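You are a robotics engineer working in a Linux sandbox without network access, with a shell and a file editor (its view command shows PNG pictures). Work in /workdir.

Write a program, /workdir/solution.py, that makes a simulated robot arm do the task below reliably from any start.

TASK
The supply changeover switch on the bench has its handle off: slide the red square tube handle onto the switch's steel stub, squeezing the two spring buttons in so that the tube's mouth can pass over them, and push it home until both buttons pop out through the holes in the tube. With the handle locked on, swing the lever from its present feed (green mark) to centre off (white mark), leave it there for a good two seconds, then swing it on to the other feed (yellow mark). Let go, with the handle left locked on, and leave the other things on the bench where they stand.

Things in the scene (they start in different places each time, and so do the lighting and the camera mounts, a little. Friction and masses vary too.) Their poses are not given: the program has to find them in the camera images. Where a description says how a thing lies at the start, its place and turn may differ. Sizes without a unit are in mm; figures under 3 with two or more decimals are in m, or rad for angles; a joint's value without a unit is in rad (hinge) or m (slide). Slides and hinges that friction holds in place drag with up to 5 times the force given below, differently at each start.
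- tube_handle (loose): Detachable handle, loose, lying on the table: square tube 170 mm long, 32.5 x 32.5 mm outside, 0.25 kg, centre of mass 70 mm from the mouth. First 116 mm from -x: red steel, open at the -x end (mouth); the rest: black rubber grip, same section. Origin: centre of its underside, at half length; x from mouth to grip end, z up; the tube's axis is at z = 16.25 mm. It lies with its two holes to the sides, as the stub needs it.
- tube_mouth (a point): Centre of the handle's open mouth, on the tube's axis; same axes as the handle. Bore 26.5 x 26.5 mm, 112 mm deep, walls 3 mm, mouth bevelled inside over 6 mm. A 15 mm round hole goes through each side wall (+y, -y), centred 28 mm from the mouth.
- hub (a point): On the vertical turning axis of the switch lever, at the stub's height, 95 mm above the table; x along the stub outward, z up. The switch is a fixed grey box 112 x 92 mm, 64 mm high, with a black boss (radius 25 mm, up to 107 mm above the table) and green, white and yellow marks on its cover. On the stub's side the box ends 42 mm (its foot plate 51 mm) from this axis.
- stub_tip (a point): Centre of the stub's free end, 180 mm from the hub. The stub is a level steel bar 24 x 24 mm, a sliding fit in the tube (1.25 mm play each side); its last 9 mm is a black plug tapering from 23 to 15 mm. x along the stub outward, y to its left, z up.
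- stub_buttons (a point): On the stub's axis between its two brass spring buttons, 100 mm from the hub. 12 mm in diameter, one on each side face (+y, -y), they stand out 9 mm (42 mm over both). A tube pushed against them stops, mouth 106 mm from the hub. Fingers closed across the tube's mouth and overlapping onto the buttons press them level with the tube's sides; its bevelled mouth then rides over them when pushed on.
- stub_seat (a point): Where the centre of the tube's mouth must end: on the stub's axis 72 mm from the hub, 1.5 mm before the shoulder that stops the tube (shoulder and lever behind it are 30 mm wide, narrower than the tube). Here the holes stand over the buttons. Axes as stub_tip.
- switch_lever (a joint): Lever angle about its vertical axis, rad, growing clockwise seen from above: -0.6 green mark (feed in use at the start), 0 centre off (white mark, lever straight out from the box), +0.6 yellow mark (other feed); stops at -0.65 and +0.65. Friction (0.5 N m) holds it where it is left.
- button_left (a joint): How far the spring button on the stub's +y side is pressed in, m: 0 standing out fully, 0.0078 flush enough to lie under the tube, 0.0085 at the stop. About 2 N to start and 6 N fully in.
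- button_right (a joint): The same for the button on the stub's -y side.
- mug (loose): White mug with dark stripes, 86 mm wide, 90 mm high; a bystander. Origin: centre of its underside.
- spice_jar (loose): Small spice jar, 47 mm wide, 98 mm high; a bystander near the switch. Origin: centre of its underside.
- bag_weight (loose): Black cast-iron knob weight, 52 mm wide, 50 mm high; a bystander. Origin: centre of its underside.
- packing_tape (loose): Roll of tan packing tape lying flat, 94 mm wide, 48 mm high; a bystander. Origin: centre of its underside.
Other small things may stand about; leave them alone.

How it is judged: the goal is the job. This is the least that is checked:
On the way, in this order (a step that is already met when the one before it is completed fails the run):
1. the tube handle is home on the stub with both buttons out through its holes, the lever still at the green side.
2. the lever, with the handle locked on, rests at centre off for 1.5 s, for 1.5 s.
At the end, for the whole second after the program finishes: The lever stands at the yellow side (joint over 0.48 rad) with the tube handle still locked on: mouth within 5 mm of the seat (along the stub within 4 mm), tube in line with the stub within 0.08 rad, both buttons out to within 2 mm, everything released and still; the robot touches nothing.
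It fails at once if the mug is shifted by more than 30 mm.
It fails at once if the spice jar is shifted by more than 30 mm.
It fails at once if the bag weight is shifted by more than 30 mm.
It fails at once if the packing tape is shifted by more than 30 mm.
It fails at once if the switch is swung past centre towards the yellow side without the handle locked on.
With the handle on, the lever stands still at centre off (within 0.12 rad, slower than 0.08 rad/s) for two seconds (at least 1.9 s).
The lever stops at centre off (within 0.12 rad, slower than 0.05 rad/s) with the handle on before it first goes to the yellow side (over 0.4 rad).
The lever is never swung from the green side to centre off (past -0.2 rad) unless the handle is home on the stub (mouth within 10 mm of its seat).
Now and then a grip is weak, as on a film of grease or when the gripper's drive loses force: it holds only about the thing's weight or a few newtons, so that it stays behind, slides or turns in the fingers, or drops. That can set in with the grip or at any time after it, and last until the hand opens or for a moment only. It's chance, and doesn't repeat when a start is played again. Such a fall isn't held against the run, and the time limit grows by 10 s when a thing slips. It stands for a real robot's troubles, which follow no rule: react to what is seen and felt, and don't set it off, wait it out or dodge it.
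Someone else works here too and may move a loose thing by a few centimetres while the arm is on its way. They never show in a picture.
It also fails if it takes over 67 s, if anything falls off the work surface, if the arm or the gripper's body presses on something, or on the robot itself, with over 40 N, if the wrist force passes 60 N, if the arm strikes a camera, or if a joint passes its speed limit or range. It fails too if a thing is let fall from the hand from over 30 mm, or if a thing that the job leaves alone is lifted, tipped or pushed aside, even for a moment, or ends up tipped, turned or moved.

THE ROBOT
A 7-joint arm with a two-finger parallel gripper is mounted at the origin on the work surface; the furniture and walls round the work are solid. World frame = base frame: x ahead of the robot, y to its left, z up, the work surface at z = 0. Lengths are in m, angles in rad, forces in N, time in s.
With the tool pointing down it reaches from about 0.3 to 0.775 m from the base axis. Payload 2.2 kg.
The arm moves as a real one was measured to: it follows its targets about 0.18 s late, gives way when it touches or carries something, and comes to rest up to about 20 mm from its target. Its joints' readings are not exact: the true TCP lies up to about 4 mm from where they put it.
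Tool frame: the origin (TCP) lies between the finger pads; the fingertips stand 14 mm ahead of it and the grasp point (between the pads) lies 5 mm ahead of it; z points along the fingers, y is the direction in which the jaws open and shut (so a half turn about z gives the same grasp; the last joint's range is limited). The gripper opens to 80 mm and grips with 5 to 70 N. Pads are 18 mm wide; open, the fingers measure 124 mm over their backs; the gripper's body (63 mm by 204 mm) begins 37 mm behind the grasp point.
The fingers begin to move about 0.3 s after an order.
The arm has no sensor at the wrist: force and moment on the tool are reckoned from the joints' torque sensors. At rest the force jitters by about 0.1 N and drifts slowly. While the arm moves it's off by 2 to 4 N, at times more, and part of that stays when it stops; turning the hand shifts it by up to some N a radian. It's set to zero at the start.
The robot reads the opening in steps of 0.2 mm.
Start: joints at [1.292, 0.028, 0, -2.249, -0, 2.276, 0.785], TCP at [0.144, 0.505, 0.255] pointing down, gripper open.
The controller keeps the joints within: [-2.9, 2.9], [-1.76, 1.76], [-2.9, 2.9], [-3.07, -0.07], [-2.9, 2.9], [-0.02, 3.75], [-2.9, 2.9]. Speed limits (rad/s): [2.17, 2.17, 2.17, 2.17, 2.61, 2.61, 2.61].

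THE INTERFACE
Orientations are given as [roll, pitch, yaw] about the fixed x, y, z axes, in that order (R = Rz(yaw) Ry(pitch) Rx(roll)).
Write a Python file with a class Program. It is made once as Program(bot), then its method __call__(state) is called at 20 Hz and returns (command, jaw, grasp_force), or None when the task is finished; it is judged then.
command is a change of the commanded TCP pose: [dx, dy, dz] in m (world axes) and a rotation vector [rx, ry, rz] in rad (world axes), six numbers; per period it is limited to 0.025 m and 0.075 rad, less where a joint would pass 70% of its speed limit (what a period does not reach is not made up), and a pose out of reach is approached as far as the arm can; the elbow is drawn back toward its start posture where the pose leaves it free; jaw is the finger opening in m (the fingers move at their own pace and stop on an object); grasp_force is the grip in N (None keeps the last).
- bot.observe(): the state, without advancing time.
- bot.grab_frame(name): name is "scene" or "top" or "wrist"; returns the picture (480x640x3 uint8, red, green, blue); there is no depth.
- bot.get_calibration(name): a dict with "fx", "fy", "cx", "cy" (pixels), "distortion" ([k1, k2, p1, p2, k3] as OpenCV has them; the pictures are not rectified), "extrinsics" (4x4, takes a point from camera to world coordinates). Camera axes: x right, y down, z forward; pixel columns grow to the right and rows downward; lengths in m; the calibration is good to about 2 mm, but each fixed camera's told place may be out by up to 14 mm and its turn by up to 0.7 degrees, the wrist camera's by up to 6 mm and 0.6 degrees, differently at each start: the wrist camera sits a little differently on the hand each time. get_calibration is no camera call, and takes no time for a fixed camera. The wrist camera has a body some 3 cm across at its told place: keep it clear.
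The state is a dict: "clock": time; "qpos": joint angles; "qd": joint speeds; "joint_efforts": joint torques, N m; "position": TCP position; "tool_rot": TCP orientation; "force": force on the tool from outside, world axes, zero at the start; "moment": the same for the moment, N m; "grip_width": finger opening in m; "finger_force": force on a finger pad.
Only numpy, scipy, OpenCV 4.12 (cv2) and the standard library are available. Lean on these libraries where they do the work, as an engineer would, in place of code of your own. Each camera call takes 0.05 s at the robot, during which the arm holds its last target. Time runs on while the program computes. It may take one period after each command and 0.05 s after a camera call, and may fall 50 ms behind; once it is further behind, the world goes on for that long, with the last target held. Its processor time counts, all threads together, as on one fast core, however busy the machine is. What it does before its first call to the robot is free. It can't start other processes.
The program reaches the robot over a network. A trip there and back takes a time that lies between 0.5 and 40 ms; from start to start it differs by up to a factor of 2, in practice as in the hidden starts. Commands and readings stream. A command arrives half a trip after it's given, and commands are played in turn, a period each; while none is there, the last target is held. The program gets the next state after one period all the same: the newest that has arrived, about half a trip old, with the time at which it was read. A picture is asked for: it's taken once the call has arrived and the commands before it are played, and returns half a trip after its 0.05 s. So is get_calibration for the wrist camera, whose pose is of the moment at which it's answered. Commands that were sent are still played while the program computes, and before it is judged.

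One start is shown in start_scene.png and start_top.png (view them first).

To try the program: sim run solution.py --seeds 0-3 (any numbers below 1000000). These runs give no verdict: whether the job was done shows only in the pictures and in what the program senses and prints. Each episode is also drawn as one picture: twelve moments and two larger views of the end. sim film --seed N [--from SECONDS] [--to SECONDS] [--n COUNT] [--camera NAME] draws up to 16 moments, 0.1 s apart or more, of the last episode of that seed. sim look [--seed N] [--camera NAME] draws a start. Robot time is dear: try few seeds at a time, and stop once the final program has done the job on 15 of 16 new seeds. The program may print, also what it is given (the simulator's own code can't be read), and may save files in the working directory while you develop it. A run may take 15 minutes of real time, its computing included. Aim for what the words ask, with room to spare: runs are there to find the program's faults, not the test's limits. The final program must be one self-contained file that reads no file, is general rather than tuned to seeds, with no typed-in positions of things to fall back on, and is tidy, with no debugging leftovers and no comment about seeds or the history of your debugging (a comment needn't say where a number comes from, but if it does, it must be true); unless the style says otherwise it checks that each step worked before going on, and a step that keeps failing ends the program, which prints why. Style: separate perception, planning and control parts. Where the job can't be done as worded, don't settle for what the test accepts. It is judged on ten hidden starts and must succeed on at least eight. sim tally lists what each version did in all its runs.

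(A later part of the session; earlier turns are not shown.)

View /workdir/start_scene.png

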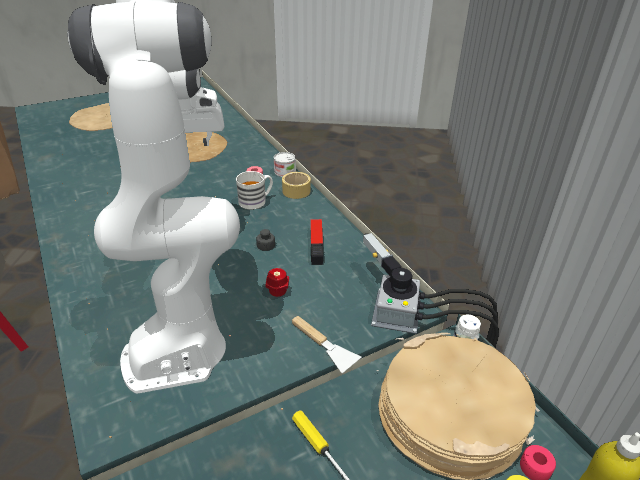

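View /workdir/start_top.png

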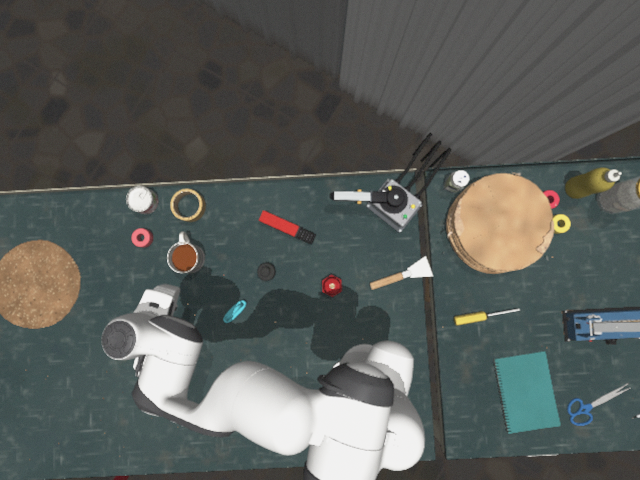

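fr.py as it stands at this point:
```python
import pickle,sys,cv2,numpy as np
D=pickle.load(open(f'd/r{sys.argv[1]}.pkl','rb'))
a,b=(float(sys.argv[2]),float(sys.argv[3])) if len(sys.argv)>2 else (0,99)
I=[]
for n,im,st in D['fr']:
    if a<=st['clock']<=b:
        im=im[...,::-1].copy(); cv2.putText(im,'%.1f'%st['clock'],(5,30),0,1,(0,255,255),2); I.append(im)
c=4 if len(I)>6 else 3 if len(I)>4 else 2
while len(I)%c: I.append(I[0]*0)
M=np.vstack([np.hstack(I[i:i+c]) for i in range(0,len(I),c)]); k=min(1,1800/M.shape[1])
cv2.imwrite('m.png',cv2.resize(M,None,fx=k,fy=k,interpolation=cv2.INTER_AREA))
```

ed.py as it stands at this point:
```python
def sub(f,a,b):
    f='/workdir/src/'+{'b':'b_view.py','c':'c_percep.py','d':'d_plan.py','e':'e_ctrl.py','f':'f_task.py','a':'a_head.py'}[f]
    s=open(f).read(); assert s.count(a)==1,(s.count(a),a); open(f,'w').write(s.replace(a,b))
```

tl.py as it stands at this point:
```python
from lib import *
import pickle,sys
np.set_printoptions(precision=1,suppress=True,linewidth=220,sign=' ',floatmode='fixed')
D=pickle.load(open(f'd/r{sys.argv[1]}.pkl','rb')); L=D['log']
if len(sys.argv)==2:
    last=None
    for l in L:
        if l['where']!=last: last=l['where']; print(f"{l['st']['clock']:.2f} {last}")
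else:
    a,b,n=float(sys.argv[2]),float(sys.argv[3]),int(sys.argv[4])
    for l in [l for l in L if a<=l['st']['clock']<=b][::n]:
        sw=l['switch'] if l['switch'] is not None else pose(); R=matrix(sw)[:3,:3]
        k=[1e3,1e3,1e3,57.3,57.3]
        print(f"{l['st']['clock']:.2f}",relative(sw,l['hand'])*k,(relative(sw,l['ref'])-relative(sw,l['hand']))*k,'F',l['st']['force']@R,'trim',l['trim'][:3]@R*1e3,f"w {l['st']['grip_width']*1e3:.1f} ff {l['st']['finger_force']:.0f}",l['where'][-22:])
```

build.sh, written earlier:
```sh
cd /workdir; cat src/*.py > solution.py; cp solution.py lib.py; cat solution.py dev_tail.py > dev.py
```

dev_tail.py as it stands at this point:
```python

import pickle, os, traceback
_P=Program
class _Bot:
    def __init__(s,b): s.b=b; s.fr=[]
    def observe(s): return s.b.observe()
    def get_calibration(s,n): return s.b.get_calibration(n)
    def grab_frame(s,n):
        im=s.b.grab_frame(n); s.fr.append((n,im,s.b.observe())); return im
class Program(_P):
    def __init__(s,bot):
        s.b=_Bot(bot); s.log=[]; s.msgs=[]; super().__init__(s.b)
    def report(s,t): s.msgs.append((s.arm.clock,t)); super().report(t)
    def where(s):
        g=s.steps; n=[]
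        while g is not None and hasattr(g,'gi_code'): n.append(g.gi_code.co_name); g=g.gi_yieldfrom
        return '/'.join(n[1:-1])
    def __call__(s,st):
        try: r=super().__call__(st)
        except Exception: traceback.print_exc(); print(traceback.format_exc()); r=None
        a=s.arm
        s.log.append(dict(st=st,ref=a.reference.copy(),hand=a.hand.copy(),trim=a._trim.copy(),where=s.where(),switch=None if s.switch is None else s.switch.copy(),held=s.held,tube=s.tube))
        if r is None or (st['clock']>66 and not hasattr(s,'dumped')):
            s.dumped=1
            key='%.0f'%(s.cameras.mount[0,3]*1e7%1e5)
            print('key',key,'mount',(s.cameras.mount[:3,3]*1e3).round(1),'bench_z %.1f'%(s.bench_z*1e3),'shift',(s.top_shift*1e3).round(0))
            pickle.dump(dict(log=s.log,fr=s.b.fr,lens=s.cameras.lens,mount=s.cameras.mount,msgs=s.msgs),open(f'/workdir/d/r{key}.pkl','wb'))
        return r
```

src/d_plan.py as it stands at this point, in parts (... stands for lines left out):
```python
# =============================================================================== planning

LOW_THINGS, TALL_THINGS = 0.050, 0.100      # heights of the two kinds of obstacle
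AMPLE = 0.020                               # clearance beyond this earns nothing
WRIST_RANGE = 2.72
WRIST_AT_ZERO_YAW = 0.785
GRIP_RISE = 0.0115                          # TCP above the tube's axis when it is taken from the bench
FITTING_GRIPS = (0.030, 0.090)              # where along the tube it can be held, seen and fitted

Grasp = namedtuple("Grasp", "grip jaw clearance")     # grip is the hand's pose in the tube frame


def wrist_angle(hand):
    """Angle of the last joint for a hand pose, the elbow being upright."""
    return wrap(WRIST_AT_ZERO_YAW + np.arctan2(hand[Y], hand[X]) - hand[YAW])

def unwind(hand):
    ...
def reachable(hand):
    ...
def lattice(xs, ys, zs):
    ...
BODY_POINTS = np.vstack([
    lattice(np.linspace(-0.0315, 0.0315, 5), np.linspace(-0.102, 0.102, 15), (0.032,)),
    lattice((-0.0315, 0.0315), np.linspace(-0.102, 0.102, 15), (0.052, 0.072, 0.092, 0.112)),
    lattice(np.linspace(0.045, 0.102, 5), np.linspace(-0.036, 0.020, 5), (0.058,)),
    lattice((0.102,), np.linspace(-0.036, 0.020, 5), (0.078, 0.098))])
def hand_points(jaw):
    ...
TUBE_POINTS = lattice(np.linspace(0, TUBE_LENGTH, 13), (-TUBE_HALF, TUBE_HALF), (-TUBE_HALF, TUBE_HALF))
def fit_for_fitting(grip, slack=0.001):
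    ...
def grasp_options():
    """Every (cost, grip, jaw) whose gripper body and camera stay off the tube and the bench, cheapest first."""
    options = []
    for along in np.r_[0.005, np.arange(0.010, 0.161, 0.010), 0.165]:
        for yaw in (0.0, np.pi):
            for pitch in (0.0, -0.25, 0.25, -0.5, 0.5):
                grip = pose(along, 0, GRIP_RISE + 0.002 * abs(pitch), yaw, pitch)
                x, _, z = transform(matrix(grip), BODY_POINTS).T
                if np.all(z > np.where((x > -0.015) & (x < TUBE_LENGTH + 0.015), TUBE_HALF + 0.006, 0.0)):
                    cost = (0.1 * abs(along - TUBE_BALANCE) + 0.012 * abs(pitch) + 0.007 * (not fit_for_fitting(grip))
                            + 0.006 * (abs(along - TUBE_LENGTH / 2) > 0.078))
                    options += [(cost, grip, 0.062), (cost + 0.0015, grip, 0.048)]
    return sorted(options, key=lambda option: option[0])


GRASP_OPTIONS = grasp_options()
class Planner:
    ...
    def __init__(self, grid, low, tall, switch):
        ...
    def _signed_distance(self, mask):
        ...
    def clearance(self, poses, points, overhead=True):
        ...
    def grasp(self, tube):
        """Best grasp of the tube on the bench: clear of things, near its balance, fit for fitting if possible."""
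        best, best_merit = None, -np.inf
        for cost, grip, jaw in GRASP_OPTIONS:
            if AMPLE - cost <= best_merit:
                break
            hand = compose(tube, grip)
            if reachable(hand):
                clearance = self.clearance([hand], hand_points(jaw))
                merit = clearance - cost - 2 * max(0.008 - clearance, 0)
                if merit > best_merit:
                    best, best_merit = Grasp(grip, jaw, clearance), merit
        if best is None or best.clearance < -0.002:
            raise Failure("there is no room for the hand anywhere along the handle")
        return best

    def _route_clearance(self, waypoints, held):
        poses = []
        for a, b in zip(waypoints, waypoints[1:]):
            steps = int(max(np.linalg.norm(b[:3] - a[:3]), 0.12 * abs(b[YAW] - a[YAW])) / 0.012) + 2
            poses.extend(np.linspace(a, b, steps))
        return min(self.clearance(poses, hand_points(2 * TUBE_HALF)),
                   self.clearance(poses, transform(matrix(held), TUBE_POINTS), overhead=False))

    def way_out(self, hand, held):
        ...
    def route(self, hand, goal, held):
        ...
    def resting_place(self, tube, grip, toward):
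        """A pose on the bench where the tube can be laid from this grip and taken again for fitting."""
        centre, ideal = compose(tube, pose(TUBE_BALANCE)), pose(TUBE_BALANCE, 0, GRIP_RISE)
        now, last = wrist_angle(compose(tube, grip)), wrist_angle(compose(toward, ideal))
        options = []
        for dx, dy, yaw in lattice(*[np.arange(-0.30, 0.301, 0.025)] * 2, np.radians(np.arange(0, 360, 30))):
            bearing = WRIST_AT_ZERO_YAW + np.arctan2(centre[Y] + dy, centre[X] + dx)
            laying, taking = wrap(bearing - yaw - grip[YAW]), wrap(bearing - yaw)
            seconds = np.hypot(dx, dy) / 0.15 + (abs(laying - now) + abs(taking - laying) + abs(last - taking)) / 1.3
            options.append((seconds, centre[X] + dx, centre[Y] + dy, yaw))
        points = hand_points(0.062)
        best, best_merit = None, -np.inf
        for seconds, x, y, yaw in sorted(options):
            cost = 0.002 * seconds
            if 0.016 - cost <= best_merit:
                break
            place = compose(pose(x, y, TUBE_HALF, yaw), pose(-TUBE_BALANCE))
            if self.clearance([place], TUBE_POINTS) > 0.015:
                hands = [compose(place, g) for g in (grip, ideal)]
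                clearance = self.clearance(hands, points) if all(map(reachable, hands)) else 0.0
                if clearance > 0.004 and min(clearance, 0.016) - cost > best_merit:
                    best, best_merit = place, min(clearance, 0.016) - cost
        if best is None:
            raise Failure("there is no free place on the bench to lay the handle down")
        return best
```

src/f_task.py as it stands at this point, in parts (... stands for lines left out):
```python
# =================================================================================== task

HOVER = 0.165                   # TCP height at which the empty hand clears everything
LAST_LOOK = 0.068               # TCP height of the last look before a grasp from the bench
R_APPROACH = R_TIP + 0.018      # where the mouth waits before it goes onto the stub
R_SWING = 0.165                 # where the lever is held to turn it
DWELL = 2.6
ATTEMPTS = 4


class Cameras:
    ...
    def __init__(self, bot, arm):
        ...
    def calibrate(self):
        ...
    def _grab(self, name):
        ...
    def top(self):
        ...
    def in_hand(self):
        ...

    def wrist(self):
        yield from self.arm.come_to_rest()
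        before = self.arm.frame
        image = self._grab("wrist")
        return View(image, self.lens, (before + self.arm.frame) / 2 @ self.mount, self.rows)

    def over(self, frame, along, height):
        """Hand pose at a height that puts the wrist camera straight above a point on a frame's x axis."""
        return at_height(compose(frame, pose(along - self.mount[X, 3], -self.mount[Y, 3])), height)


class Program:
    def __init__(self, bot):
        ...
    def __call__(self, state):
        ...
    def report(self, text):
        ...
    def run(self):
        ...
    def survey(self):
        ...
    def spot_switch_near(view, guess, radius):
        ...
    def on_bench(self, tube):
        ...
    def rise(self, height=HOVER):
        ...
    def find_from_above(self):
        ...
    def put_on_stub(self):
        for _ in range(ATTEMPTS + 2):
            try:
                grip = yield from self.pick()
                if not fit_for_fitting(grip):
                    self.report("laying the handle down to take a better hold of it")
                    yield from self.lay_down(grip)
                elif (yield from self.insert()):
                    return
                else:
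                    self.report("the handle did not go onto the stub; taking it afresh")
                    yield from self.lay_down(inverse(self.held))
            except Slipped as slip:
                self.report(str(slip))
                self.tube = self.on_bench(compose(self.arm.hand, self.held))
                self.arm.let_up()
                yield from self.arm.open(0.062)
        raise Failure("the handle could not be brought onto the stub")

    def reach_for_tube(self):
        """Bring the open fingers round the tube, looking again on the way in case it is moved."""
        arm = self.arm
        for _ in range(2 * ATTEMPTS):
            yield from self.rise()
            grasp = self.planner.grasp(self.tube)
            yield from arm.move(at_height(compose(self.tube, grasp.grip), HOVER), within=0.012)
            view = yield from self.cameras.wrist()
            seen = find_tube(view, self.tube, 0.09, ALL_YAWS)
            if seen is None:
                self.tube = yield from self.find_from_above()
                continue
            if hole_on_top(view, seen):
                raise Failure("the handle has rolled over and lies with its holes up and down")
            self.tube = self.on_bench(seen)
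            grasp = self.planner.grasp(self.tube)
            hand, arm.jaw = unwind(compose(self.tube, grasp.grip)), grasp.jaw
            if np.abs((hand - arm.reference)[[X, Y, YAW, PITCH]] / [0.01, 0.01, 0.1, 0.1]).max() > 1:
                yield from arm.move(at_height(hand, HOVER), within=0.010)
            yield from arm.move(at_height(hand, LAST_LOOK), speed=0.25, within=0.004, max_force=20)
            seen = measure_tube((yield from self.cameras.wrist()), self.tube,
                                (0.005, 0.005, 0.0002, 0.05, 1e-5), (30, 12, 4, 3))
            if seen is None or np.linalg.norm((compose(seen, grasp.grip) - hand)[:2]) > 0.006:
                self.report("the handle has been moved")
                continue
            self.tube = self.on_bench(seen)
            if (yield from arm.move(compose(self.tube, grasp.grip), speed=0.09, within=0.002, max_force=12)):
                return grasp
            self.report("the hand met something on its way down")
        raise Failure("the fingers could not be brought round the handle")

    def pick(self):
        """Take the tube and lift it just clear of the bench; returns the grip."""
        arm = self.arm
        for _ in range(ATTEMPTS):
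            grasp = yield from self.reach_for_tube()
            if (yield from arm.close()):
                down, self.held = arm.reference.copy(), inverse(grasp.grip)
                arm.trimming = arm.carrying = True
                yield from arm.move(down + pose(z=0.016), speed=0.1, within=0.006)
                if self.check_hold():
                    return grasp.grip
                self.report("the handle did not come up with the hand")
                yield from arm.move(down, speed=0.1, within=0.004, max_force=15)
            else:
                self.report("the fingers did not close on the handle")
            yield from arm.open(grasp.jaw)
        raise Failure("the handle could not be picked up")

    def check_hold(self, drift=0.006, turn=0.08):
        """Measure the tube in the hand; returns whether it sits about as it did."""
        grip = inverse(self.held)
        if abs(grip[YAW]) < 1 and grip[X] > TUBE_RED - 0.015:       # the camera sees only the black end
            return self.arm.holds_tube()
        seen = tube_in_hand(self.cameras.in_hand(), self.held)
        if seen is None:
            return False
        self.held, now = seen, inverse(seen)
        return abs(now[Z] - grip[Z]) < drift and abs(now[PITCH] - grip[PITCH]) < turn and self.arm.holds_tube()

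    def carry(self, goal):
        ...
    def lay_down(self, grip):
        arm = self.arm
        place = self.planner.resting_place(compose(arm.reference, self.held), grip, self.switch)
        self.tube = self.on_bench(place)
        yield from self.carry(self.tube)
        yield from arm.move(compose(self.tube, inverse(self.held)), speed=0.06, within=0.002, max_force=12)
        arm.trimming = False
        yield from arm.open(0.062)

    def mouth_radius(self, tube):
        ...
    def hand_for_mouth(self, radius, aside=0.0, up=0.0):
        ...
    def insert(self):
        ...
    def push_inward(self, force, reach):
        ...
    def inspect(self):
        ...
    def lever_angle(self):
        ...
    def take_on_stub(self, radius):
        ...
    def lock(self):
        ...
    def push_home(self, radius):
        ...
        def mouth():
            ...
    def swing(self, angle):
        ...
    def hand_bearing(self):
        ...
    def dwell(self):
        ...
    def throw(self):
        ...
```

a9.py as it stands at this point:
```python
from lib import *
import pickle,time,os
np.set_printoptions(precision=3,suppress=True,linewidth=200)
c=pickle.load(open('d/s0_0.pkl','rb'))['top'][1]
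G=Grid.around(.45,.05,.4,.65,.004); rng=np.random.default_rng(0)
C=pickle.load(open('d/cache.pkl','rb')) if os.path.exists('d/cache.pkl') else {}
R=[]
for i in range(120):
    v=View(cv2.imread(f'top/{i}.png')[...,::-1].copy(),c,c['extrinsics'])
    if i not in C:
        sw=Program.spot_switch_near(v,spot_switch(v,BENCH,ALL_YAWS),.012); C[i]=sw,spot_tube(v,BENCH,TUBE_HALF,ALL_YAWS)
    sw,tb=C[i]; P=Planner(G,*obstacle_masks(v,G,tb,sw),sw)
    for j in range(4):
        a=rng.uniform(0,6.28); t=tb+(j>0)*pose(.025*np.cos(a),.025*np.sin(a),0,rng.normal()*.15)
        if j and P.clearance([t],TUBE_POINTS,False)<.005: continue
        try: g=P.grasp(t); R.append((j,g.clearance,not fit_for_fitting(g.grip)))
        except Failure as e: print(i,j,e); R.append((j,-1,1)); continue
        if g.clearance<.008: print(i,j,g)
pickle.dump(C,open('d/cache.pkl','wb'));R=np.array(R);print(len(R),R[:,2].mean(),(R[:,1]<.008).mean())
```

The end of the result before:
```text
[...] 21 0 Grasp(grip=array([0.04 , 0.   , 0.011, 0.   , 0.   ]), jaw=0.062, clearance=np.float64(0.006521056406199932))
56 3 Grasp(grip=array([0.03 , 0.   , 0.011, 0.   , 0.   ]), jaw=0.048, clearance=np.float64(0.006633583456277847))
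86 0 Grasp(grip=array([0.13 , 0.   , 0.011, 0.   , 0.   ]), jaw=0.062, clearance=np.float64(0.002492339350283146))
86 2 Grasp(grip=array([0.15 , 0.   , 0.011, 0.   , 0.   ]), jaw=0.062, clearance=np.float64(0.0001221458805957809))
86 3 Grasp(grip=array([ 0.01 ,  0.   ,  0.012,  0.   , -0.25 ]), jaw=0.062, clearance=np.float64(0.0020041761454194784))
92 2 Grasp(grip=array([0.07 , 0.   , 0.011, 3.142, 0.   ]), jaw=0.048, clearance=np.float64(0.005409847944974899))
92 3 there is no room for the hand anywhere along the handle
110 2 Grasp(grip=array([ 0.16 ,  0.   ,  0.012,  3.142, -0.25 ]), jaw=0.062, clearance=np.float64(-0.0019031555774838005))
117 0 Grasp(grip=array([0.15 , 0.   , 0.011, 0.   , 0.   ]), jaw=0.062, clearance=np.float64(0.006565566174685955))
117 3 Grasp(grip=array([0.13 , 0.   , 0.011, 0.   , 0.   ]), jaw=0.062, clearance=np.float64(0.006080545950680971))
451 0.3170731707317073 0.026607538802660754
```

```bash
cd /workdir; python3 - <<'E'
s=open('dev_tail.py').read()
s=s.replace("            s.dumped=1\n","            s.dumped=1\n            if r is None: s.b.grab_frame('top')\n")
open('dev_tail.py','w').write(s)
E
cat > by.py <<'E'
import pickle,sys,cv2,numpy as np
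O=[]
for k in sys.argv[1:]:
    D=pickle.load(open(f'd/r{k}.pkl','rb'));T=[f[1] for f in D['fr'] if f[0]=='top']
    def ch(a):
        r,g,b=cv2.split(cv2.GaussianBlur(a.astype(np.float32),(0,0),.7)); t=((g+b)/2-r)/((r+g+b)/3+5); return np.clip(t/.15*200,0,255)[130:350,100:480]
    a,b=ch(T[0]),ch(T[-1]); im=np.dstack([a,(a+b)/2,b]).astype(np.uint8).copy(); cv2.putText(im,k,(5,20),0,.6,(0,255,255),2);O.append(im)
while len(O)%4:O.append(O[0]*0)
cv2.imwrite('m.png',cv2.resize(np.vstack([np.hstack(O[i:i+4]) for i in range(0,len(O),4)]),None,fx=1.25,fy=1.25))
E
sh build.sh; rm d/r*; for s in 11 86 117 92; do sim run dev.py --seeds $s > o$s.txt & done; wait; cat o11.txt o86.txt o117.txt o92.txt; python3 by.py $(cat o11.txt o86.txt o117.txt o92.txt | awk '/key/{print $2}')
```

View /workdir/m.png

```text
seed 11: ran (8.27 s, 1.08 s of it while the program computed)
  peaks (forces smoothed over 0.04 s; joint_speed as a share of its limit): {'wrist_N': 1.34, 'joint_speed': 0.48}
  printed:
      6.7 s  giving up: there is no room for the hand anywhere along the handle
    key 53824 mount [ 85.4 -13.9  79.4] bench_z -2.0 shift [20. -3.  0.]
seed 11 drawn, picture: /workdir/pics/film_13_11.png
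1 run
seed 86: ran (30.02 s, 2.46 s of it while the program computed)
  peaks (forces smoothed over 0.04 s; joint_speed as a share of its limit): {'wrist_N': 1.09, 'joint_speed': 0.32}
  printed:
      9.1 s  the handle has been moved
     11.9 s  the handle has been moved
     14.7 s  the handle has been moved
     17.5 s  the handle has been moved
     20.3 s  the handle has been moved
     23.1 s  the handle has been moved
     25.8 s  the handle has been moved
     28.6 s  the handle has been moved
     28.6 s  giving up: the fingers could not be brought round the handle
    key 16721 mount [ 81.7 -16.8  75.7] bench_z -1.7 shift [15. -4.  0.]
seed 86 drawn, picture: /workdir/pics/film_11_86.png
1 run
seed 117: ran (51.06 s, 1.61 s of it while the program computed)
  peaks (forces smoothed over 0.04 s; joint_speed as a share of its limit): {'wrist_N': 10.54, 'joint_speed': 0.44}; upsets: ['tube_handle was moved 29 mm at 2.1 s']
  printed:
     11.7 s  laying the handle down to take a better hold of it
     32.9 s  mouth 106.9 mm from the hub, lever at -0.60 rad, brass out to 0.0 and 0.0 mm
     38.2 s  mouth 72.1 mm from the hub, lever at -0.61 rad, brass out to 21.3 and 21.0 mm
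     45.5 s  rested at centre off (-0.00 rad)
     49.6 s  mouth 72.2 mm from the hub, lever at +0.58 rad, brass out to 20.3 and 22.0 mm
     49.6 s  done: lever at the yellow mark, handle locked on
    key 90324 mount [ 79.  -15.4  83.4] bench_z -0.9 shift [ 10. -11.   0.]
seed 117 drawn, picture: /workdir/pics/film_12_117.png
1 run
seed 92: ran (52.7 s, 1.52 s of it while the program computed)
  peaks (forces smoothed over 0.04 s; joint_speed as a share of its limit): {'wrist_N': 11.34, 'joint_speed': 0.48}
  printed:
     10.7 s  laying the handle down to take a better hold of it
     34.2 s  mouth 106.8 mm from the hub, lever at -0.60 rad, brass out to 0.0 and 0.0 mm
     39.7 s  mouth 72.3 mm from the hub, lever at -0.61 rad, brass out to 20.8 and 21.5 mm
     47.0 s  rested at centre off (-0.00 rad)
     51.2 s  mouth 73.0 mm from the hub, lever at +0.59 rad, brass out to 20.5 and 22.0 mm
     51.2 s  done: lever at the yellow mark, handle locked on
    key 83387 mount [ 78.3 -15.   80.4] bench_z -1.6 shift [ 17. -17.   0.]
seed 92 drawn, picture: /workdir/pics/film_14_92.png
1 run
```

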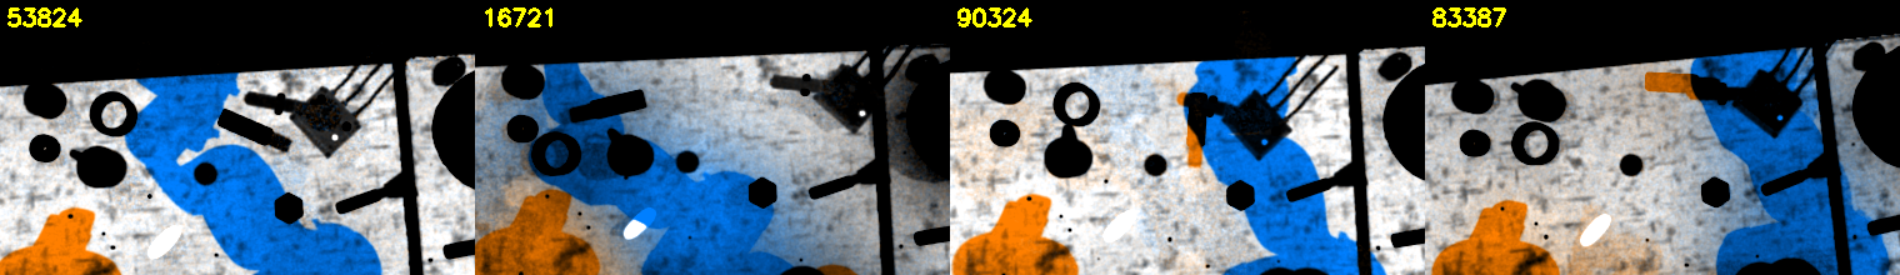

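```bash
cd /workdir; python3 fr.py 16721 0 12; cat > a10.py <<'E'
from lib import *
import pickle
np.set_printoptions(precision=3,suppress=True,linewidth=220)
D=pickle.load(open('d/r53824.pkl','rb'));l=D['log'][-1];sw,tb=l['switch'],l['tube'];print(relative(sw,tb))
G=Grid.around(.45,.05,.4,.65,.004);z=np.zeros((G.ny,G.nx),bool);P=Planner(G,z,z,sw)
for yaw in (0,np.pi):
 for s in (.002,.005,.01):
  print(yaw,s,[(p,round(P.clearance([compose(tb,pose(s,0,.0125,yaw,p))],hand_points(.062))*1e3,1)) for p in (-.8,-.65,-.5,0,.25,.5,.6,.7)],wrist_angle(compose(tb,pose(s,0,0,yaw))))
E
python3 a10.py
```

View /workdir/m.png

```text
[ 0.218  0.042 -0.079  2.915  0.   ]
0 0.002 [(-0.8, np.float64(8.5)), (-0.65, np.float64(9.0)), (-0.5, np.float64(9.1)), (0, np.float64(-4.8)), (0.25, np.float64(-8.0)), (0.5, np.float64(-11.9)), (0.6, np.float64(-10.6)), (0.7, np.float64(-10.3))] -3.00781938429094
0 0.005 [(-0.8, np.float64(5.8)), (-0.65, np.float64(6.3)), (-0.5, np.float64(5.9)), (0, np.float64(-6.0)), (0.25, np.float64(-9.0)), (0.5, np.float64(-11.1)), (0.6, np.float64(-10.4)), (0.7, np.float64(-11.1))] -3.0113900128260624
0 0.01 [(-0.8, np.float64(1.2)), (-0.65, np.float64(1.7)), (-0.5, np.float64(1.6)), (0, np.float64(-7.8)), (0.25, np.float64(-10.1)), (0.5, np.float64(-11.1)), (0.6, np.float64(-12.1)), (0.7, np.float64(-10.9))] -3.0174157402986337
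3.141592653589793 0.002 [(-0.8, np.float64(-10.6)), (-0.65, np.float64(-10.2)), (-0.5, np.float64(-11.9)), (0, np.float64(-4.8)), (0.25, np.float64(-0.8)), (0.5, np.float64(9.1)), (0.6, np.float64(9.3)), (0.7, np.float64(8.8))] 0.13377326929885358
3.141592653589793 0.005 [(-0.8, np.float64(-12.0)), (-0.65, np.float64(-10.7)), (-0.5, np.float64(-11.1)), (0, np.float64(-6.0)), (0.25, np.float64(-2.2)), (0.5, np.float64(5.9)), (0.6, np.float64(6.5)), (0.7, np.float64(6.1))] 0.13020264076373023
3.141592653589793 0.01 [(-0.8, np.float64(-10.4)), (-0.65, np.float64(-11.4)), (-0.5, np.float64(-11.1)), (0, np.float64(-7.8)), (0.25, np.float64(-4.4)), (0.5, np.float64(1.6)), (0.6, np.float64(2.0)), (0.7, np.float64(1.5))] 0.12417691329115943
```

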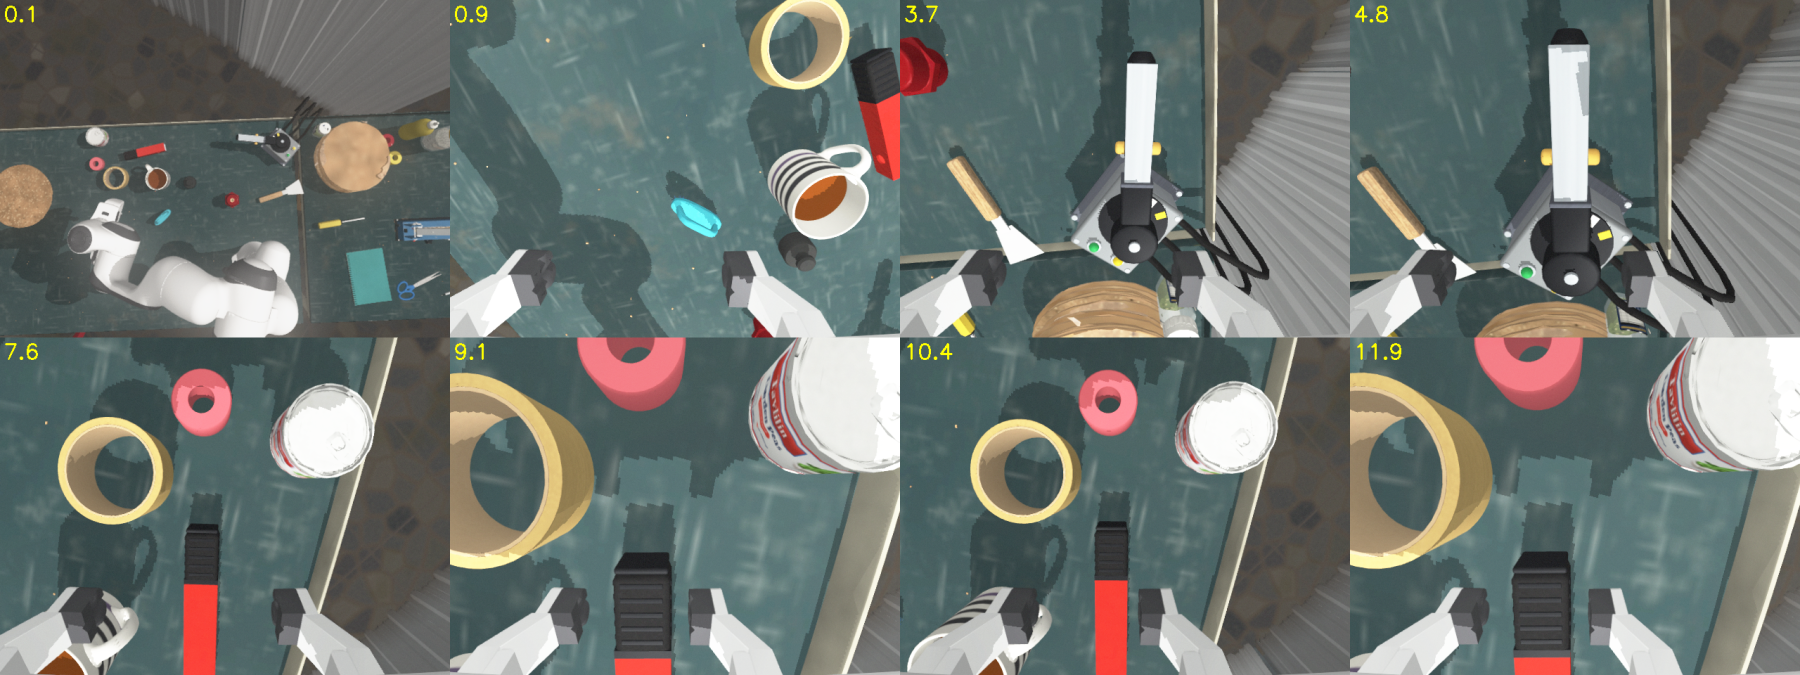

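```bash
cd /workdir; python3 - <<'E'
from ed import sub
sub('d','''Grasp = namedtuple("Grasp", "grip jaw clearance")     # grip is the hand's pose in the tube frame''','''# approach: the hand's pose in the tube frame before the jaws close; grip: the same once they have.
# The two differ in a skewed grasp, where the closing jaws turn the tube into line.
Grasp = namedtuple("Grasp", "cost approach grip jaw")''')
sub('d','"""Every (cost, grip, jaw) whose','"""Every grasp whose')
sub('d','''                    options += [(cost, grip, 0.062), (cost + 0.0015, grip, 0.048)]
    return sorted(options, key=lambda option: option[0])''','''                    options += [Grasp(cost, grip, grip, JAW_BENCH), Grasp(cost + 0.0015, grip, grip, 0.048)]
                    options += [Grasp(cost + 0.008, grip + pose(yaw=skew), grip, JAW_BENCH) for skew in (-0.35, 0.35)]
    return sorted(options, key=lambda option: option.cost)''')
sub('d','''FITTING_GRIPS = ''','''JAW_BENCH = 0.062                           # opening among the things on the bench
FITTING_GRIPS = ''')
sub('d','hand_points(0.062)','hand_points(JAW_BENCH)')
s=open('/workdir/src/d_plan.py').read()
a=s.index('        best, best_merit = None, -np.inf\n        for cost');b=s.index('    def _route_clearance')
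s=s[:a]+'''        shapes = {jaw: hand_points(jaw) for jaw in {option.jaw for option in GRASP_OPTIONS}}
        best, best_merit = None, -np.inf
        for option in GRASP_OPTIONS:
            if AMPLE - option.cost <= best_merit:
                break
            hand = compose(tube, option.approach)
            if not reachable(hand):
                continue
            clearance = self.clearance([hand], shapes[option.jaw])
            if option.approach is not option.grip and clearance > 0:
                turned = [compose(hand, inverse(g)) for g in (option.grip, (option.grip + option.approach) / 2)]
                clearance = min(clearance, self.clearance(turned, TUBE_POINTS, overhead=False))
            merit = clearance - option.cost - 2 * max(0.008 - clearance, 0)
            if clearance > -0.002 and merit > best_merit:
                best, best_merit = option, merit
        if best is None:
            raise Failure("there is no room for the hand anywhere along the handle")
        return best

'''+s[b:]
open('/workdir/src/d_plan.py','w').write(s)

s=open('/workdir/src/f_task.py').read()
s=s.replace('arm.open(0.062)','arm.open(JAW_BENCH)')
a=s.index('    def reach_for_tube');b=s.index('    def pick(')
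s=s[:a]+'''    def reach_for_tube(self):
        """Bring the open fingers round the tube, looking again on the way in case it is moved."""
        arm = self.arm
        for _ in range(ATTEMPTS + 2):
            yield from self.rise()
            grip = self.planner.grasp(self.tube).grip
            lookout = compose(self.tube, pose(np.clip(grip[X], 0.03, 0.09), yaw=grip[YAW]))
            if not reachable(lookout):
                lookout = compose(self.tube, grip)
            yield from arm.move(at_height(lookout, HOVER), within=0.012)
            view = yield from self.cameras.wrist()
            seen = find_tube(view, self.tube, 0.09, ALL_YAWS)
            if seen is None:
                self.tube = yield from self.find_from_above()
                continue
            if hole_on_top(view, seen):
                raise Failure("the handle has rolled over and lies with its holes up and down")
            self.tube = self.on_bench(seen)
            grasp = self.planner.grasp(self.tube)
            if (yield from self.descend(grasp)):
                return grasp
        raise Failure("the fingers could not be brought round the handle")

    def descend(self, grasp):
        """Lower the hand from its hover into a grasp; returns False if the tube is no longer there."""
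        arm = self.arm
        hand, arm.jaw = unwind(compose(self.tube, grasp.approach)), grasp.jaw
        if np.abs((hand - arm.reference)[[X, Y, YAW, PITCH]] / [0.005, 0.005, 0.05, 0.05]).max() > 1:
            yield from arm.move(at_height(hand, HOVER), within=0.006)
        for stop in (at_height(hand, height) for height in LAST_LOOKS):
            if self.cameras.can_measure(relative(stop, self.tube)):
                yield from arm.move(stop, speed=0.2, within=0.004, max_force=15)
                seen = measure_tube((yield from self.cameras.wrist()), self.tube,
                                    (0.005, 0.005, 0.0002, 0.05, 1e-5), (30, 12, 4, 3))
                if seen is None or np.linalg.norm((compose(seen, grasp.approach) - hand)[:2]) > 0.006:
                    self.report("the handle has been moved")
                    return False
                self.tube = self.on_bench(seen)
                break
        if not (yield from arm.move(compose(self.tube, grasp.approach), speed=0.09, within=0.002, max_force=12)):
            self.report("the hand met something on its way down")
            return False
        return True

'''+s[b:]
open('/workdir/src/f_task.py','w').write(s)
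sub('f','''LAST_LOOK = 0.068               # TCP height of the last look before a grasp from the bench''','''LAST_LOOKS = (0.068, 0.095, 0.125)      # TCP heights for the last look before a grasp, lowest first''')
sub('f','''        if abs(grip[YAW]) < 1 and grip[X] > TUBE_RED - 0.015:       # the camera sees only the black end''','''        if not self.cameras.can_measure(self.held):''')
sub('f','''    def over(self''','''    def can_measure(self, tube):
        """Whether the wrist camera sees an end and a fair length of the red part of a tube at this pose in the hand."""
        ridge = transform(np.linalg.solve(self.mount, matrix(tube)),
                          np.linspace((0, 0, TUBE_HALF), (TUBE_RED, 0, TUBE_HALF), 24))
        row = self.lens["cy"] + self.lens["fy"] * ridge[:, Y] / ridge[:, Z]
        in_view = (ridge[:, Z] > 0) & (row > 15) & (row < min(self.rows, 2 * self.lens["cy"]) - 15)
        return in_view.sum() >= 6 and (in_view[0] or in_view[-1])

    def over(self''')
s=open('a9.py').read()
s=s.replace("try: g=P.grasp(t); R.append((j,g.clearance,","try: t0=time.time();g=P.grasp(t);dt=time.time()-t0; cl=P.clearance([compose(t,g.approach)],hand_points(g.jaw)); R.append((j,cl,").replace("if g.clearance<.008: print(i,j,g)","if cl<.008 or g.approach is not g.grip: print(i,j,g.approach,round(cl*1e3,1),round(dt,2))")
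open('a9.py','w').write(s)
E
sh build.sh; python3 a9.py;  rm d/r*; for s in 11 86 110 46; do sim run dev.py --seeds $s > o$s.txt & done; wait; cat o11.txt o86.txt o110.txt o46.txt; python3 by.py $(cat o11.txt o86.txt o110.txt o46.txt | awk '/key/{print $2}')
```

View /workdir/m.png

```text
5 3 [ 0.04   0.     0.011 -0.35   0.   ] 12.7 0.03
11 0 [0.01  0.    0.013 3.142 0.5  ] 2.1 0.05
11 3 [0.005 0.    0.012 3.142 0.25 ] 2.9 0.05
18 3 [0.07  0.    0.011 0.35  0.   ] 19.5 0.01
21 0 [ 0.06   0.     0.011 -0.35   0.   ] 12.5 0.03
44 0 [0.07  0.    0.011 0.35  0.   ] 18.9 0.0
44 1 [0.09  0.    0.011 0.35  0.   ] 18.4 0.01
47 2 [0.08  0.    0.011 0.35  0.   ] 19.5 0.0
47 3 [0.12  0.    0.011 0.35  0.   ] 18.1 0.03
56 3 [0.03  0.    0.011 0.    0.   ] 6.6 0.03
63 2 [0.09  0.    0.011 0.35  0.   ] 20.0 0.0
65 2 [0.07  0.    0.011 0.35  0.   ] 20.0 0.0
66 2 [ 0.07   0.     0.011 -0.35   0.   ] 19.5 0.0
76 0 [ 0.07   0.     0.011 -0.35   0.   ] 19.5 0.0
76 2 [ 0.05   0.     0.011 -0.35   0.   ] 19.5 0.01
81 1 [0.09  0.    0.011 0.35  0.   ] 18.4 0.01
82 0 [ 0.04   0.     0.011 -0.35   0.   ] 18.3 0.01
82 3 [ 0.05   0.     0.011 -0.35   0.   ] 19.5 0.01
86 0 [ 0.11   0.     0.011 -0.35   0.   ] 10.7 0.05
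86 2 [0.15  0.    0.011 0.    0.   ] 0.1 0.05
86 3 [ 0.14   0.     0.011 -0.35   0.   ] 10.1 0.05
90 2 [0.07  0.    0.011 0.35  0.   ] 19.5 0.0
90 3 [0.06  0.    0.011 0.35  0.   ] 19.5 0.0
92 2 [0.07  0.    0.011 3.142 0.   ] 5.4 0.05
92 3 there is no room for the hand anywhere along the handle
96 2 [ 0.07   0.     0.011 -0.35   0.   ] 20.0 0.0
101 0 [0.07  0.    0.011 0.35  0.   ] 19.5 0.0
101 1 [0.07  0.    0.011 0.35  0.   ] 19.5 0.0
102 0 [0.08  0.    0.011 0.35  0.   ] 20.0 0.0
110 2 [ 0.16   0.     0.012  3.142 -0.25 ] -1.9 0.07
117 0 [0.15  0.    0.011 0.    0.   ] 6.6 0.07
117 3 [ 0.1    0.     0.011 -0.35   0.   ] 8.5 0.07
451 0.28159645232815966 0.017738359201773836
seed 11: ran (62.53 s, 2.5 s of it while the program computed)
  peaks (forces smoothed over 0.04 s; joint_speed as a share of its limit): {'wrist_N': 10.54, 'joint_speed': 0.57}
  printed:
      8.4 s  the handle has been moved
     16.1 s  laying the handle down to take a better hold of it
     39.6 s  mouth 106.7 mm from the hub, lever at -0.61 rad, brass out to 0.0 and 0.0 mm
     43.8 s  mouth 107.8 mm from the hub, lever at -0.60 rad, brass out to 0.0 and 0.0 mm
     49.5 s  mouth 72.1 mm from the hub, lever at -0.60 rad, brass out to 21.5 and 21.0 mm
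     56.9 s  rested at centre off (-0.00 rad)
     61.0 s  mouth 72.2 mm from the hub, lever at +0.58 rad, brass out to 20.3 and 22.0 mm
     61.0 s  done: lever at the yellow mark, handle locked on
    key 53824 mount [ 85.4 -13.9  79.4] bench_z -2.0 shift [20. -3.  0.]
seed 11 drawn, picture: /workdir/pics/film_16_11.png
1 run
seed 86: ran (51.95 s, 1.56 s of it while the program computed)
  peaks (forces smoothed over 0.04 s; joint_speed as a share of its limit): {'wrist_N': 9.98, 'joint_speed': 0.36}
  printed:
     12.7 s  laying the handle down to take a better hold of it
     33.1 s  mouth 107.2 mm from the hub, lever at -0.60 rad, brass out to 0.0 and 0.0 mm
     38.9 s  mouth 72.4 mm from the hub, lever at -0.61 rad, brass out to 20.8 and 21.5 mm
     46.4 s  rested at centre off (-0.00 rad)
     50.4 s  mouth 74.2 mm from the hub, lever at +0.59 rad, brass out to 20.3 and 22.0 mm
     50.4 s  done: lever at the yellow mark, handle locked on
    key 16722 mount [ 81.7 -16.8  75.7] bench_z -1.7 shift [15. -4.  0.]
seed 86 drawn, picture: /workdir/pics/film_15_86.png
1 run
seed 110: ran (50.19 s, 1.6 s of it while the program computed)
  peaks (forces smoothed over 0.04 s; joint_speed as a share of its limit): {'wrist_N': 10.95, 'joint_speed': 0.47}
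  printed:
     12.2 s  laying the handle down to take a better hold of it
     31.6 s  mouth 106.6 mm from the hub, lever at -0.60 rad, brass out to 0.0 and 0.0 mm
     37.1 s  mouth 72.2 mm from the hub, lever at -0.61 rad, brass out to 21.0 and 21.5 mm
     44.6 s  rested at centre off (-0.00 rad)
     48.7 s  mouth 72.8 mm from the hub, lever at +0.59 rad, brass out to 20.5 and 21.8 mm
     48.7 s  done: lever at the yellow mark, handle locked on
    key 37350 mount [ 83.7 -15.3  74.4] bench_z -1.8 shift [26. -2.  0.]
seed 110 drawn, picture: /workdir/pics/film_17_110.png
1 run
seed 46: ran (47.81 s, 1.37 s of it while the program computed)
  peaks (forces smoothed over 0.04 s; joint_speed as a share of its limit): {'wrist_N': 9.81, 'joint_speed': 0.56}
  printed:
     11.4 s  laying the handle down to take a better hold of it
     29.3 s  mouth 107.0 mm from the hub, lever at -0.60 rad, brass out to 0.0 and 0.0 mm
     34.8 s  mouth 72.3 mm from the hub, lever at -0.61 rad, brass out to 20.8 and 21.3 mm
     42.2 s  rested at centre off (-0.00 rad)
     46.4 s  mouth 73.6 mm from the hub, lever at +0.58 rad, brass out to 20.3 and 22.0 mm
     46.4 s  done: lever at the yellow mark, handle locked on
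    key 72498 mount [ 77.2 -15.6  77.4] bench_z -2.1 shift [0. 7. 0.]
seed 46 drawn, picture: /workdir/pics/film_18_46.png
1 run
```

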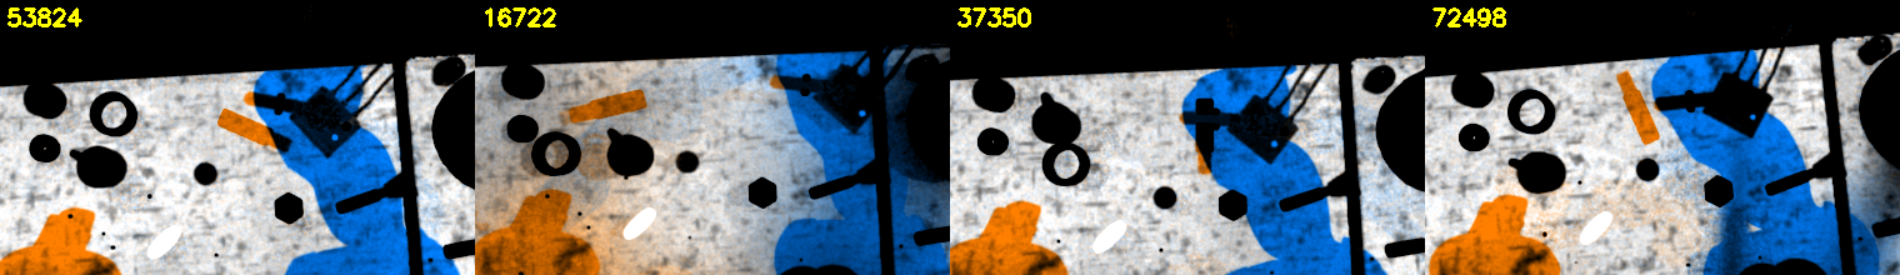

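```bash
cd /workdir; python3 tl.py 53824 | paste - - | cut -c1-150; python3 tl.py 53824 40.5 43 2 | cut -c1-170; python3 fr.py 53824 6 28
```

View /workdir/m.png

```text
0.03 survey/move	3.13 survey/wrist/come_to_rest
3.33 survey/move	4.25 survey/wrist/come_to_rest
4.45 put_on_stub/pick/reach_for_tube/move	5.72 put_on_stub/pick/reach_for_tube/wrist/come_to_rest
5.88 put_on_stub/pick/reach_for_tube/descend/move	8.09 put_on_stub/pick/reach_for_tube/descend/wrist/come_to_rest
8.34 put_on_stub/pick/reach_for_tube/rise/move	9.44 put_on_stub/pick/reach_for_tube/move
10.19 put_on_stub/pick/reach_for_tube/wrist/come_to_rest	10.59 put_on_stub/pick/reach_for_tube/descend/move
13.09 put_on_stub/pick/reach_for_tube/descend/wrist/come_to_rest	13.24 put_on_stub/pick/reach_for_tube/descend/move
14.48 put_on_stub/pick/close/wait	15.33 put_on_stub/pick/move
16.03 put_on_stub/lay_down/carry/move	20.41 put_on_stub/lay_down/move
21.41 put_on_stub/lay_down/open	22.01 put_on_stub/pick/reach_for_tube/rise/move
23.11 put_on_stub/pick/reach_for_tube/move	26.21 put_on_stub/pick/reach_for_tube/wrist/come_to_rest
26.41 put_on_stub/pick/reach_for_tube/descend/move	27.99 put_on_stub/pick/reach_for_tube/descend/wrist/come_to_rest
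28.24 put_on_stub/pick/reach_for_tube/descend/move	29.49 put_on_stub/pick/close/wait
30.14 put_on_stub/pick/move	30.79 put_on_stub/insert/carry/move
33.28 put_on_stub/insert/move	36.62 put_on_stub/insert/push_inward/press
37.33 put_on_stub/insert/push_inward/wait	37.48 put_on_stub/insert/open
38.17 lock/inspect/move	39.27 lock/inspect/wrist/come_to_rest
39.47 lock/take_on_stub/move	40.67 lock/take_on_stub/close/wait
41.72 lock/push_home/press	41.77 lock/push_home/wait
41.87 lock/open	42.47 lock/inspect/move
43.42 lock/inspect/wrist/come_to_rest	43.67 lock/take_on_stub/move
45.33 lock/take_on_stub/close/wait	46.33 lock/push_home/press
47.42 lock/push_home/wait	47.73 lock/open
48.33 lock/inspect/move	49.27 lock/inspect/wrist/come_to_rest
49.42 throw/take_on_stub/move	51.27 throw/take_on_stub/close/wait
52.32 throw/swing	54.02 throw/swing/wait
54.32 throw/dwell/wait	56.92 throw/swing
58.62 throw/swing/wait	58.92 throw/open
59.52 throw/inspect/move	60.67 throw/inspect/wrist/come_to_rest
60.92 	
40.52 [ 104.4    2.7   11.6    0.0    0.3] [ 0.8 -2.6 -6.3 -0.1 -0.3] F [ 0.4  0.6  1.2] trim [ 1.4 -1.8  2.3] w 79.9 ff 0 lock/take_on_stub/move
40.62 [ 105.6    1.5    6.3    0.1    0.3] [-0.4 -1.5 -1.3 -0.1 -0.3] F [ 0.4 -0.4  2.3] trim [ 1.4 -2.0  2.4] w 79.9 ff 0 lock/take_on_stub/move
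40.72 [ 106.5    0.5    3.7    0.1    0.2] [-1.3 -0.5  1.3 -0.1 -0.2] F [ 0.0  0.4  2.0] trim [ 1.4 -2.0  2.4] w 79.9 ff 0 ake_on_stub/close/wait
40.82 [106.9  -0.3   2.9   0.1   0.2] [-1.7  0.3  2.1 -0.1 -0.2] F [-0.5  0.2  2.0] trim [ 1.4 -2.0  2.4] w 79.9 ff 0 ake_on_stub/close/wait
40.92 [107.0  -0.9   3.2   0.1   0.1] [-1.7  0.9  1.8 -0.1 -0.1] F [-0.6  0.3  2.0] trim [ 1.4 -2.0  2.4] w 79.9 ff 0 ake_on_stub/close/wait
41.02 [107.0  -1.2   3.3   0.1   0.1] [-1.8  1.2  1.7 -0.1 -0.1] F [-0.5  0.3  1.9] trim [ 1.4 -2.0  2.4] w 79.9 ff 0 ake_on_stub/close/wait
41.12 [107.0  -1.2   3.4   0.1   0.1] [-1.8  1.2  1.6 -0.1 -0.1] F [-0.6  0.2  1.9] trim [ 1.4 -2.0  2.4] w 73.1 ff 0 ake_on_stub/close/wait
41.22 [107.1  -1.2   3.4   0.1   0.1] [-1.9  1.2  1.6 -0.1 -0.1] F [-0.7  0.2  1.8] trim [ 1.4 -2.0  2.4] w 63.6 ff 0 ake_on_stub/close/wait
41.32 [107.2  -1.1   3.4   0.1   0.1] [-1.9  1.1  1.6 -0.1 -0.1] F [-0.8 -0.0  1.9] trim [ 1.4 -2.0  2.4] w 53.6 ff 0 ake_on_stub/close/wait
41.42 [107.3  -1.0   3.3   0.1   0.0] [-2.1  1.0  1.7 -0.1 -0.0] F [-2.3  2.6  3.5] trim [ 1.4 -2.0  2.4] w 43.6 ff 2 ake_on_stub/close/wait
41.52 [107.3  -0.8   3.2   0.1   0.0] [-2.1  0.8  1.8 -0.1 -0.0] F [-3.9  8.8  9.4] trim [ 1.4 -2.0  2.4] w 33.6 ff 8 ake_on_stub/close/wait
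41.62 [107.3  -0.5   3.1   0.1   0.0] [-2.1  0.5  1.9 -0.1 -0.0] F [-3.1  5.5  8.0] trim [ 1.4 -2.0  2.4] w 31.8 ff 60 ake_on_stub/close/wait
41.72 [107.3  -0.5   3.1   0.1   0.0] [-4.4  0.5  1.9 -0.1 -0.0] F [-1.6  3.0  2.2] trim [ 1.4 -2.0  2.4] w 31.8 ff 47 lock/push_home/press
41.82 [107.5  -0.3   2.8   0.1   0.0] [-0.0 -0.0  0.0  0.0  0.0] F [-0.8  0.7  1.9] trim [ 1.4 -2.0  2.4] w 32.2 ff 26 lock/push_home/wait
41.92 [107.4  -0.2   2.8   0.1  -0.0] [ 0.1 -0.1  0.0  0.0  0.0] F [-0.3  0.6  2.9] trim [ 1.4 -2.0  2.4] w 32.2 ff 26 lock/open
42.02 [107.5  -0.1   2.8   0.1  -0.0] [-0.1 -0.2  0.0 -0.0  0.0] F [-1.1  0.3  2.2] trim [ 1.4 -2.0  2.4] w 32.2 ff 26 lock/open
42.12 [107.5  -0.1   2.8   0.1  -0.0] [-0.1 -0.2  0.0 -0.0  0.0] F [-1.1  0.2  2.1] trim [ 1.4 -2.0  2.4] w 32.2 ff 26 lock/open
42.22 [107.5  -0.1   2.8   0.1  -0.0] [-0.1 -0.2  0.0 -0.0  0.0] F [-1.0  0.3  2.2] trim [ 1.4 -2.0  2.4] w 32.5 ff 13 lock/open
42.32 [107.6  -0.1   2.8   0.1  -0.0] [-0.1 -0.2  0.0 -0.0  0.0] F [-0.7  0.9  2.2] trim [ 1.4 -2.0  2.4] w 39.3 ff 2 lock/open
42.42 [108.0   0.3   2.7   0.2  -0.0] [-0.5 -0.5  0.1 -0.1  0.1] F [-0.1 -1.6  2.1] trim [ 1.4 -2.0  2.4] w 48.8 ff 0 lock/open
42.52 [108.1   0.3   2.7   0.2  -0.0] [-1.3 -0.1  2.2 -0.1  0.1] F [-0.4 -1.4  1.5] trim [ 1.2 -2.1  2.4] w 58.8 ff 0 lock/inspect/move
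42.62 [108.2   0.3   2.7   0.2  -0.0] [-3.5  1.6  8.6 -0.1  0.1] F [-0.4 -1.5  1.8] trim [ 1.1 -2.3  2.5] w 68.8 ff 0 lock/inspect/move
42.72 [108.3   0.1   3.3   0.2  -0.1] [-7.0  4.5 18.3 -0.1  0.1] F [-0.6 -1.1  1.0] trim [ 0.9 -2.3  2.6] w 77.6 ff 0 lock/inspect/move
42.82 [108.4  -0.1   5.8   0.2  -0.2] [-10.9   7.7  27.1  -0.2   0.2] F [-1.1 -1.6  0.4] trim [ 0.5 -2.3  2.5] w 79.7 ff 0 lock/inspect/move
42.92 [107.3   0.6  11.4   0.2  -0.2] [-12.8   9.3  30.7  -0.2   0.2] F [ 0.5 -1.7 -0.7] trim [ 0.0 -2.1  2.3] w 79.9 ff 0 lock/inspect/move
```

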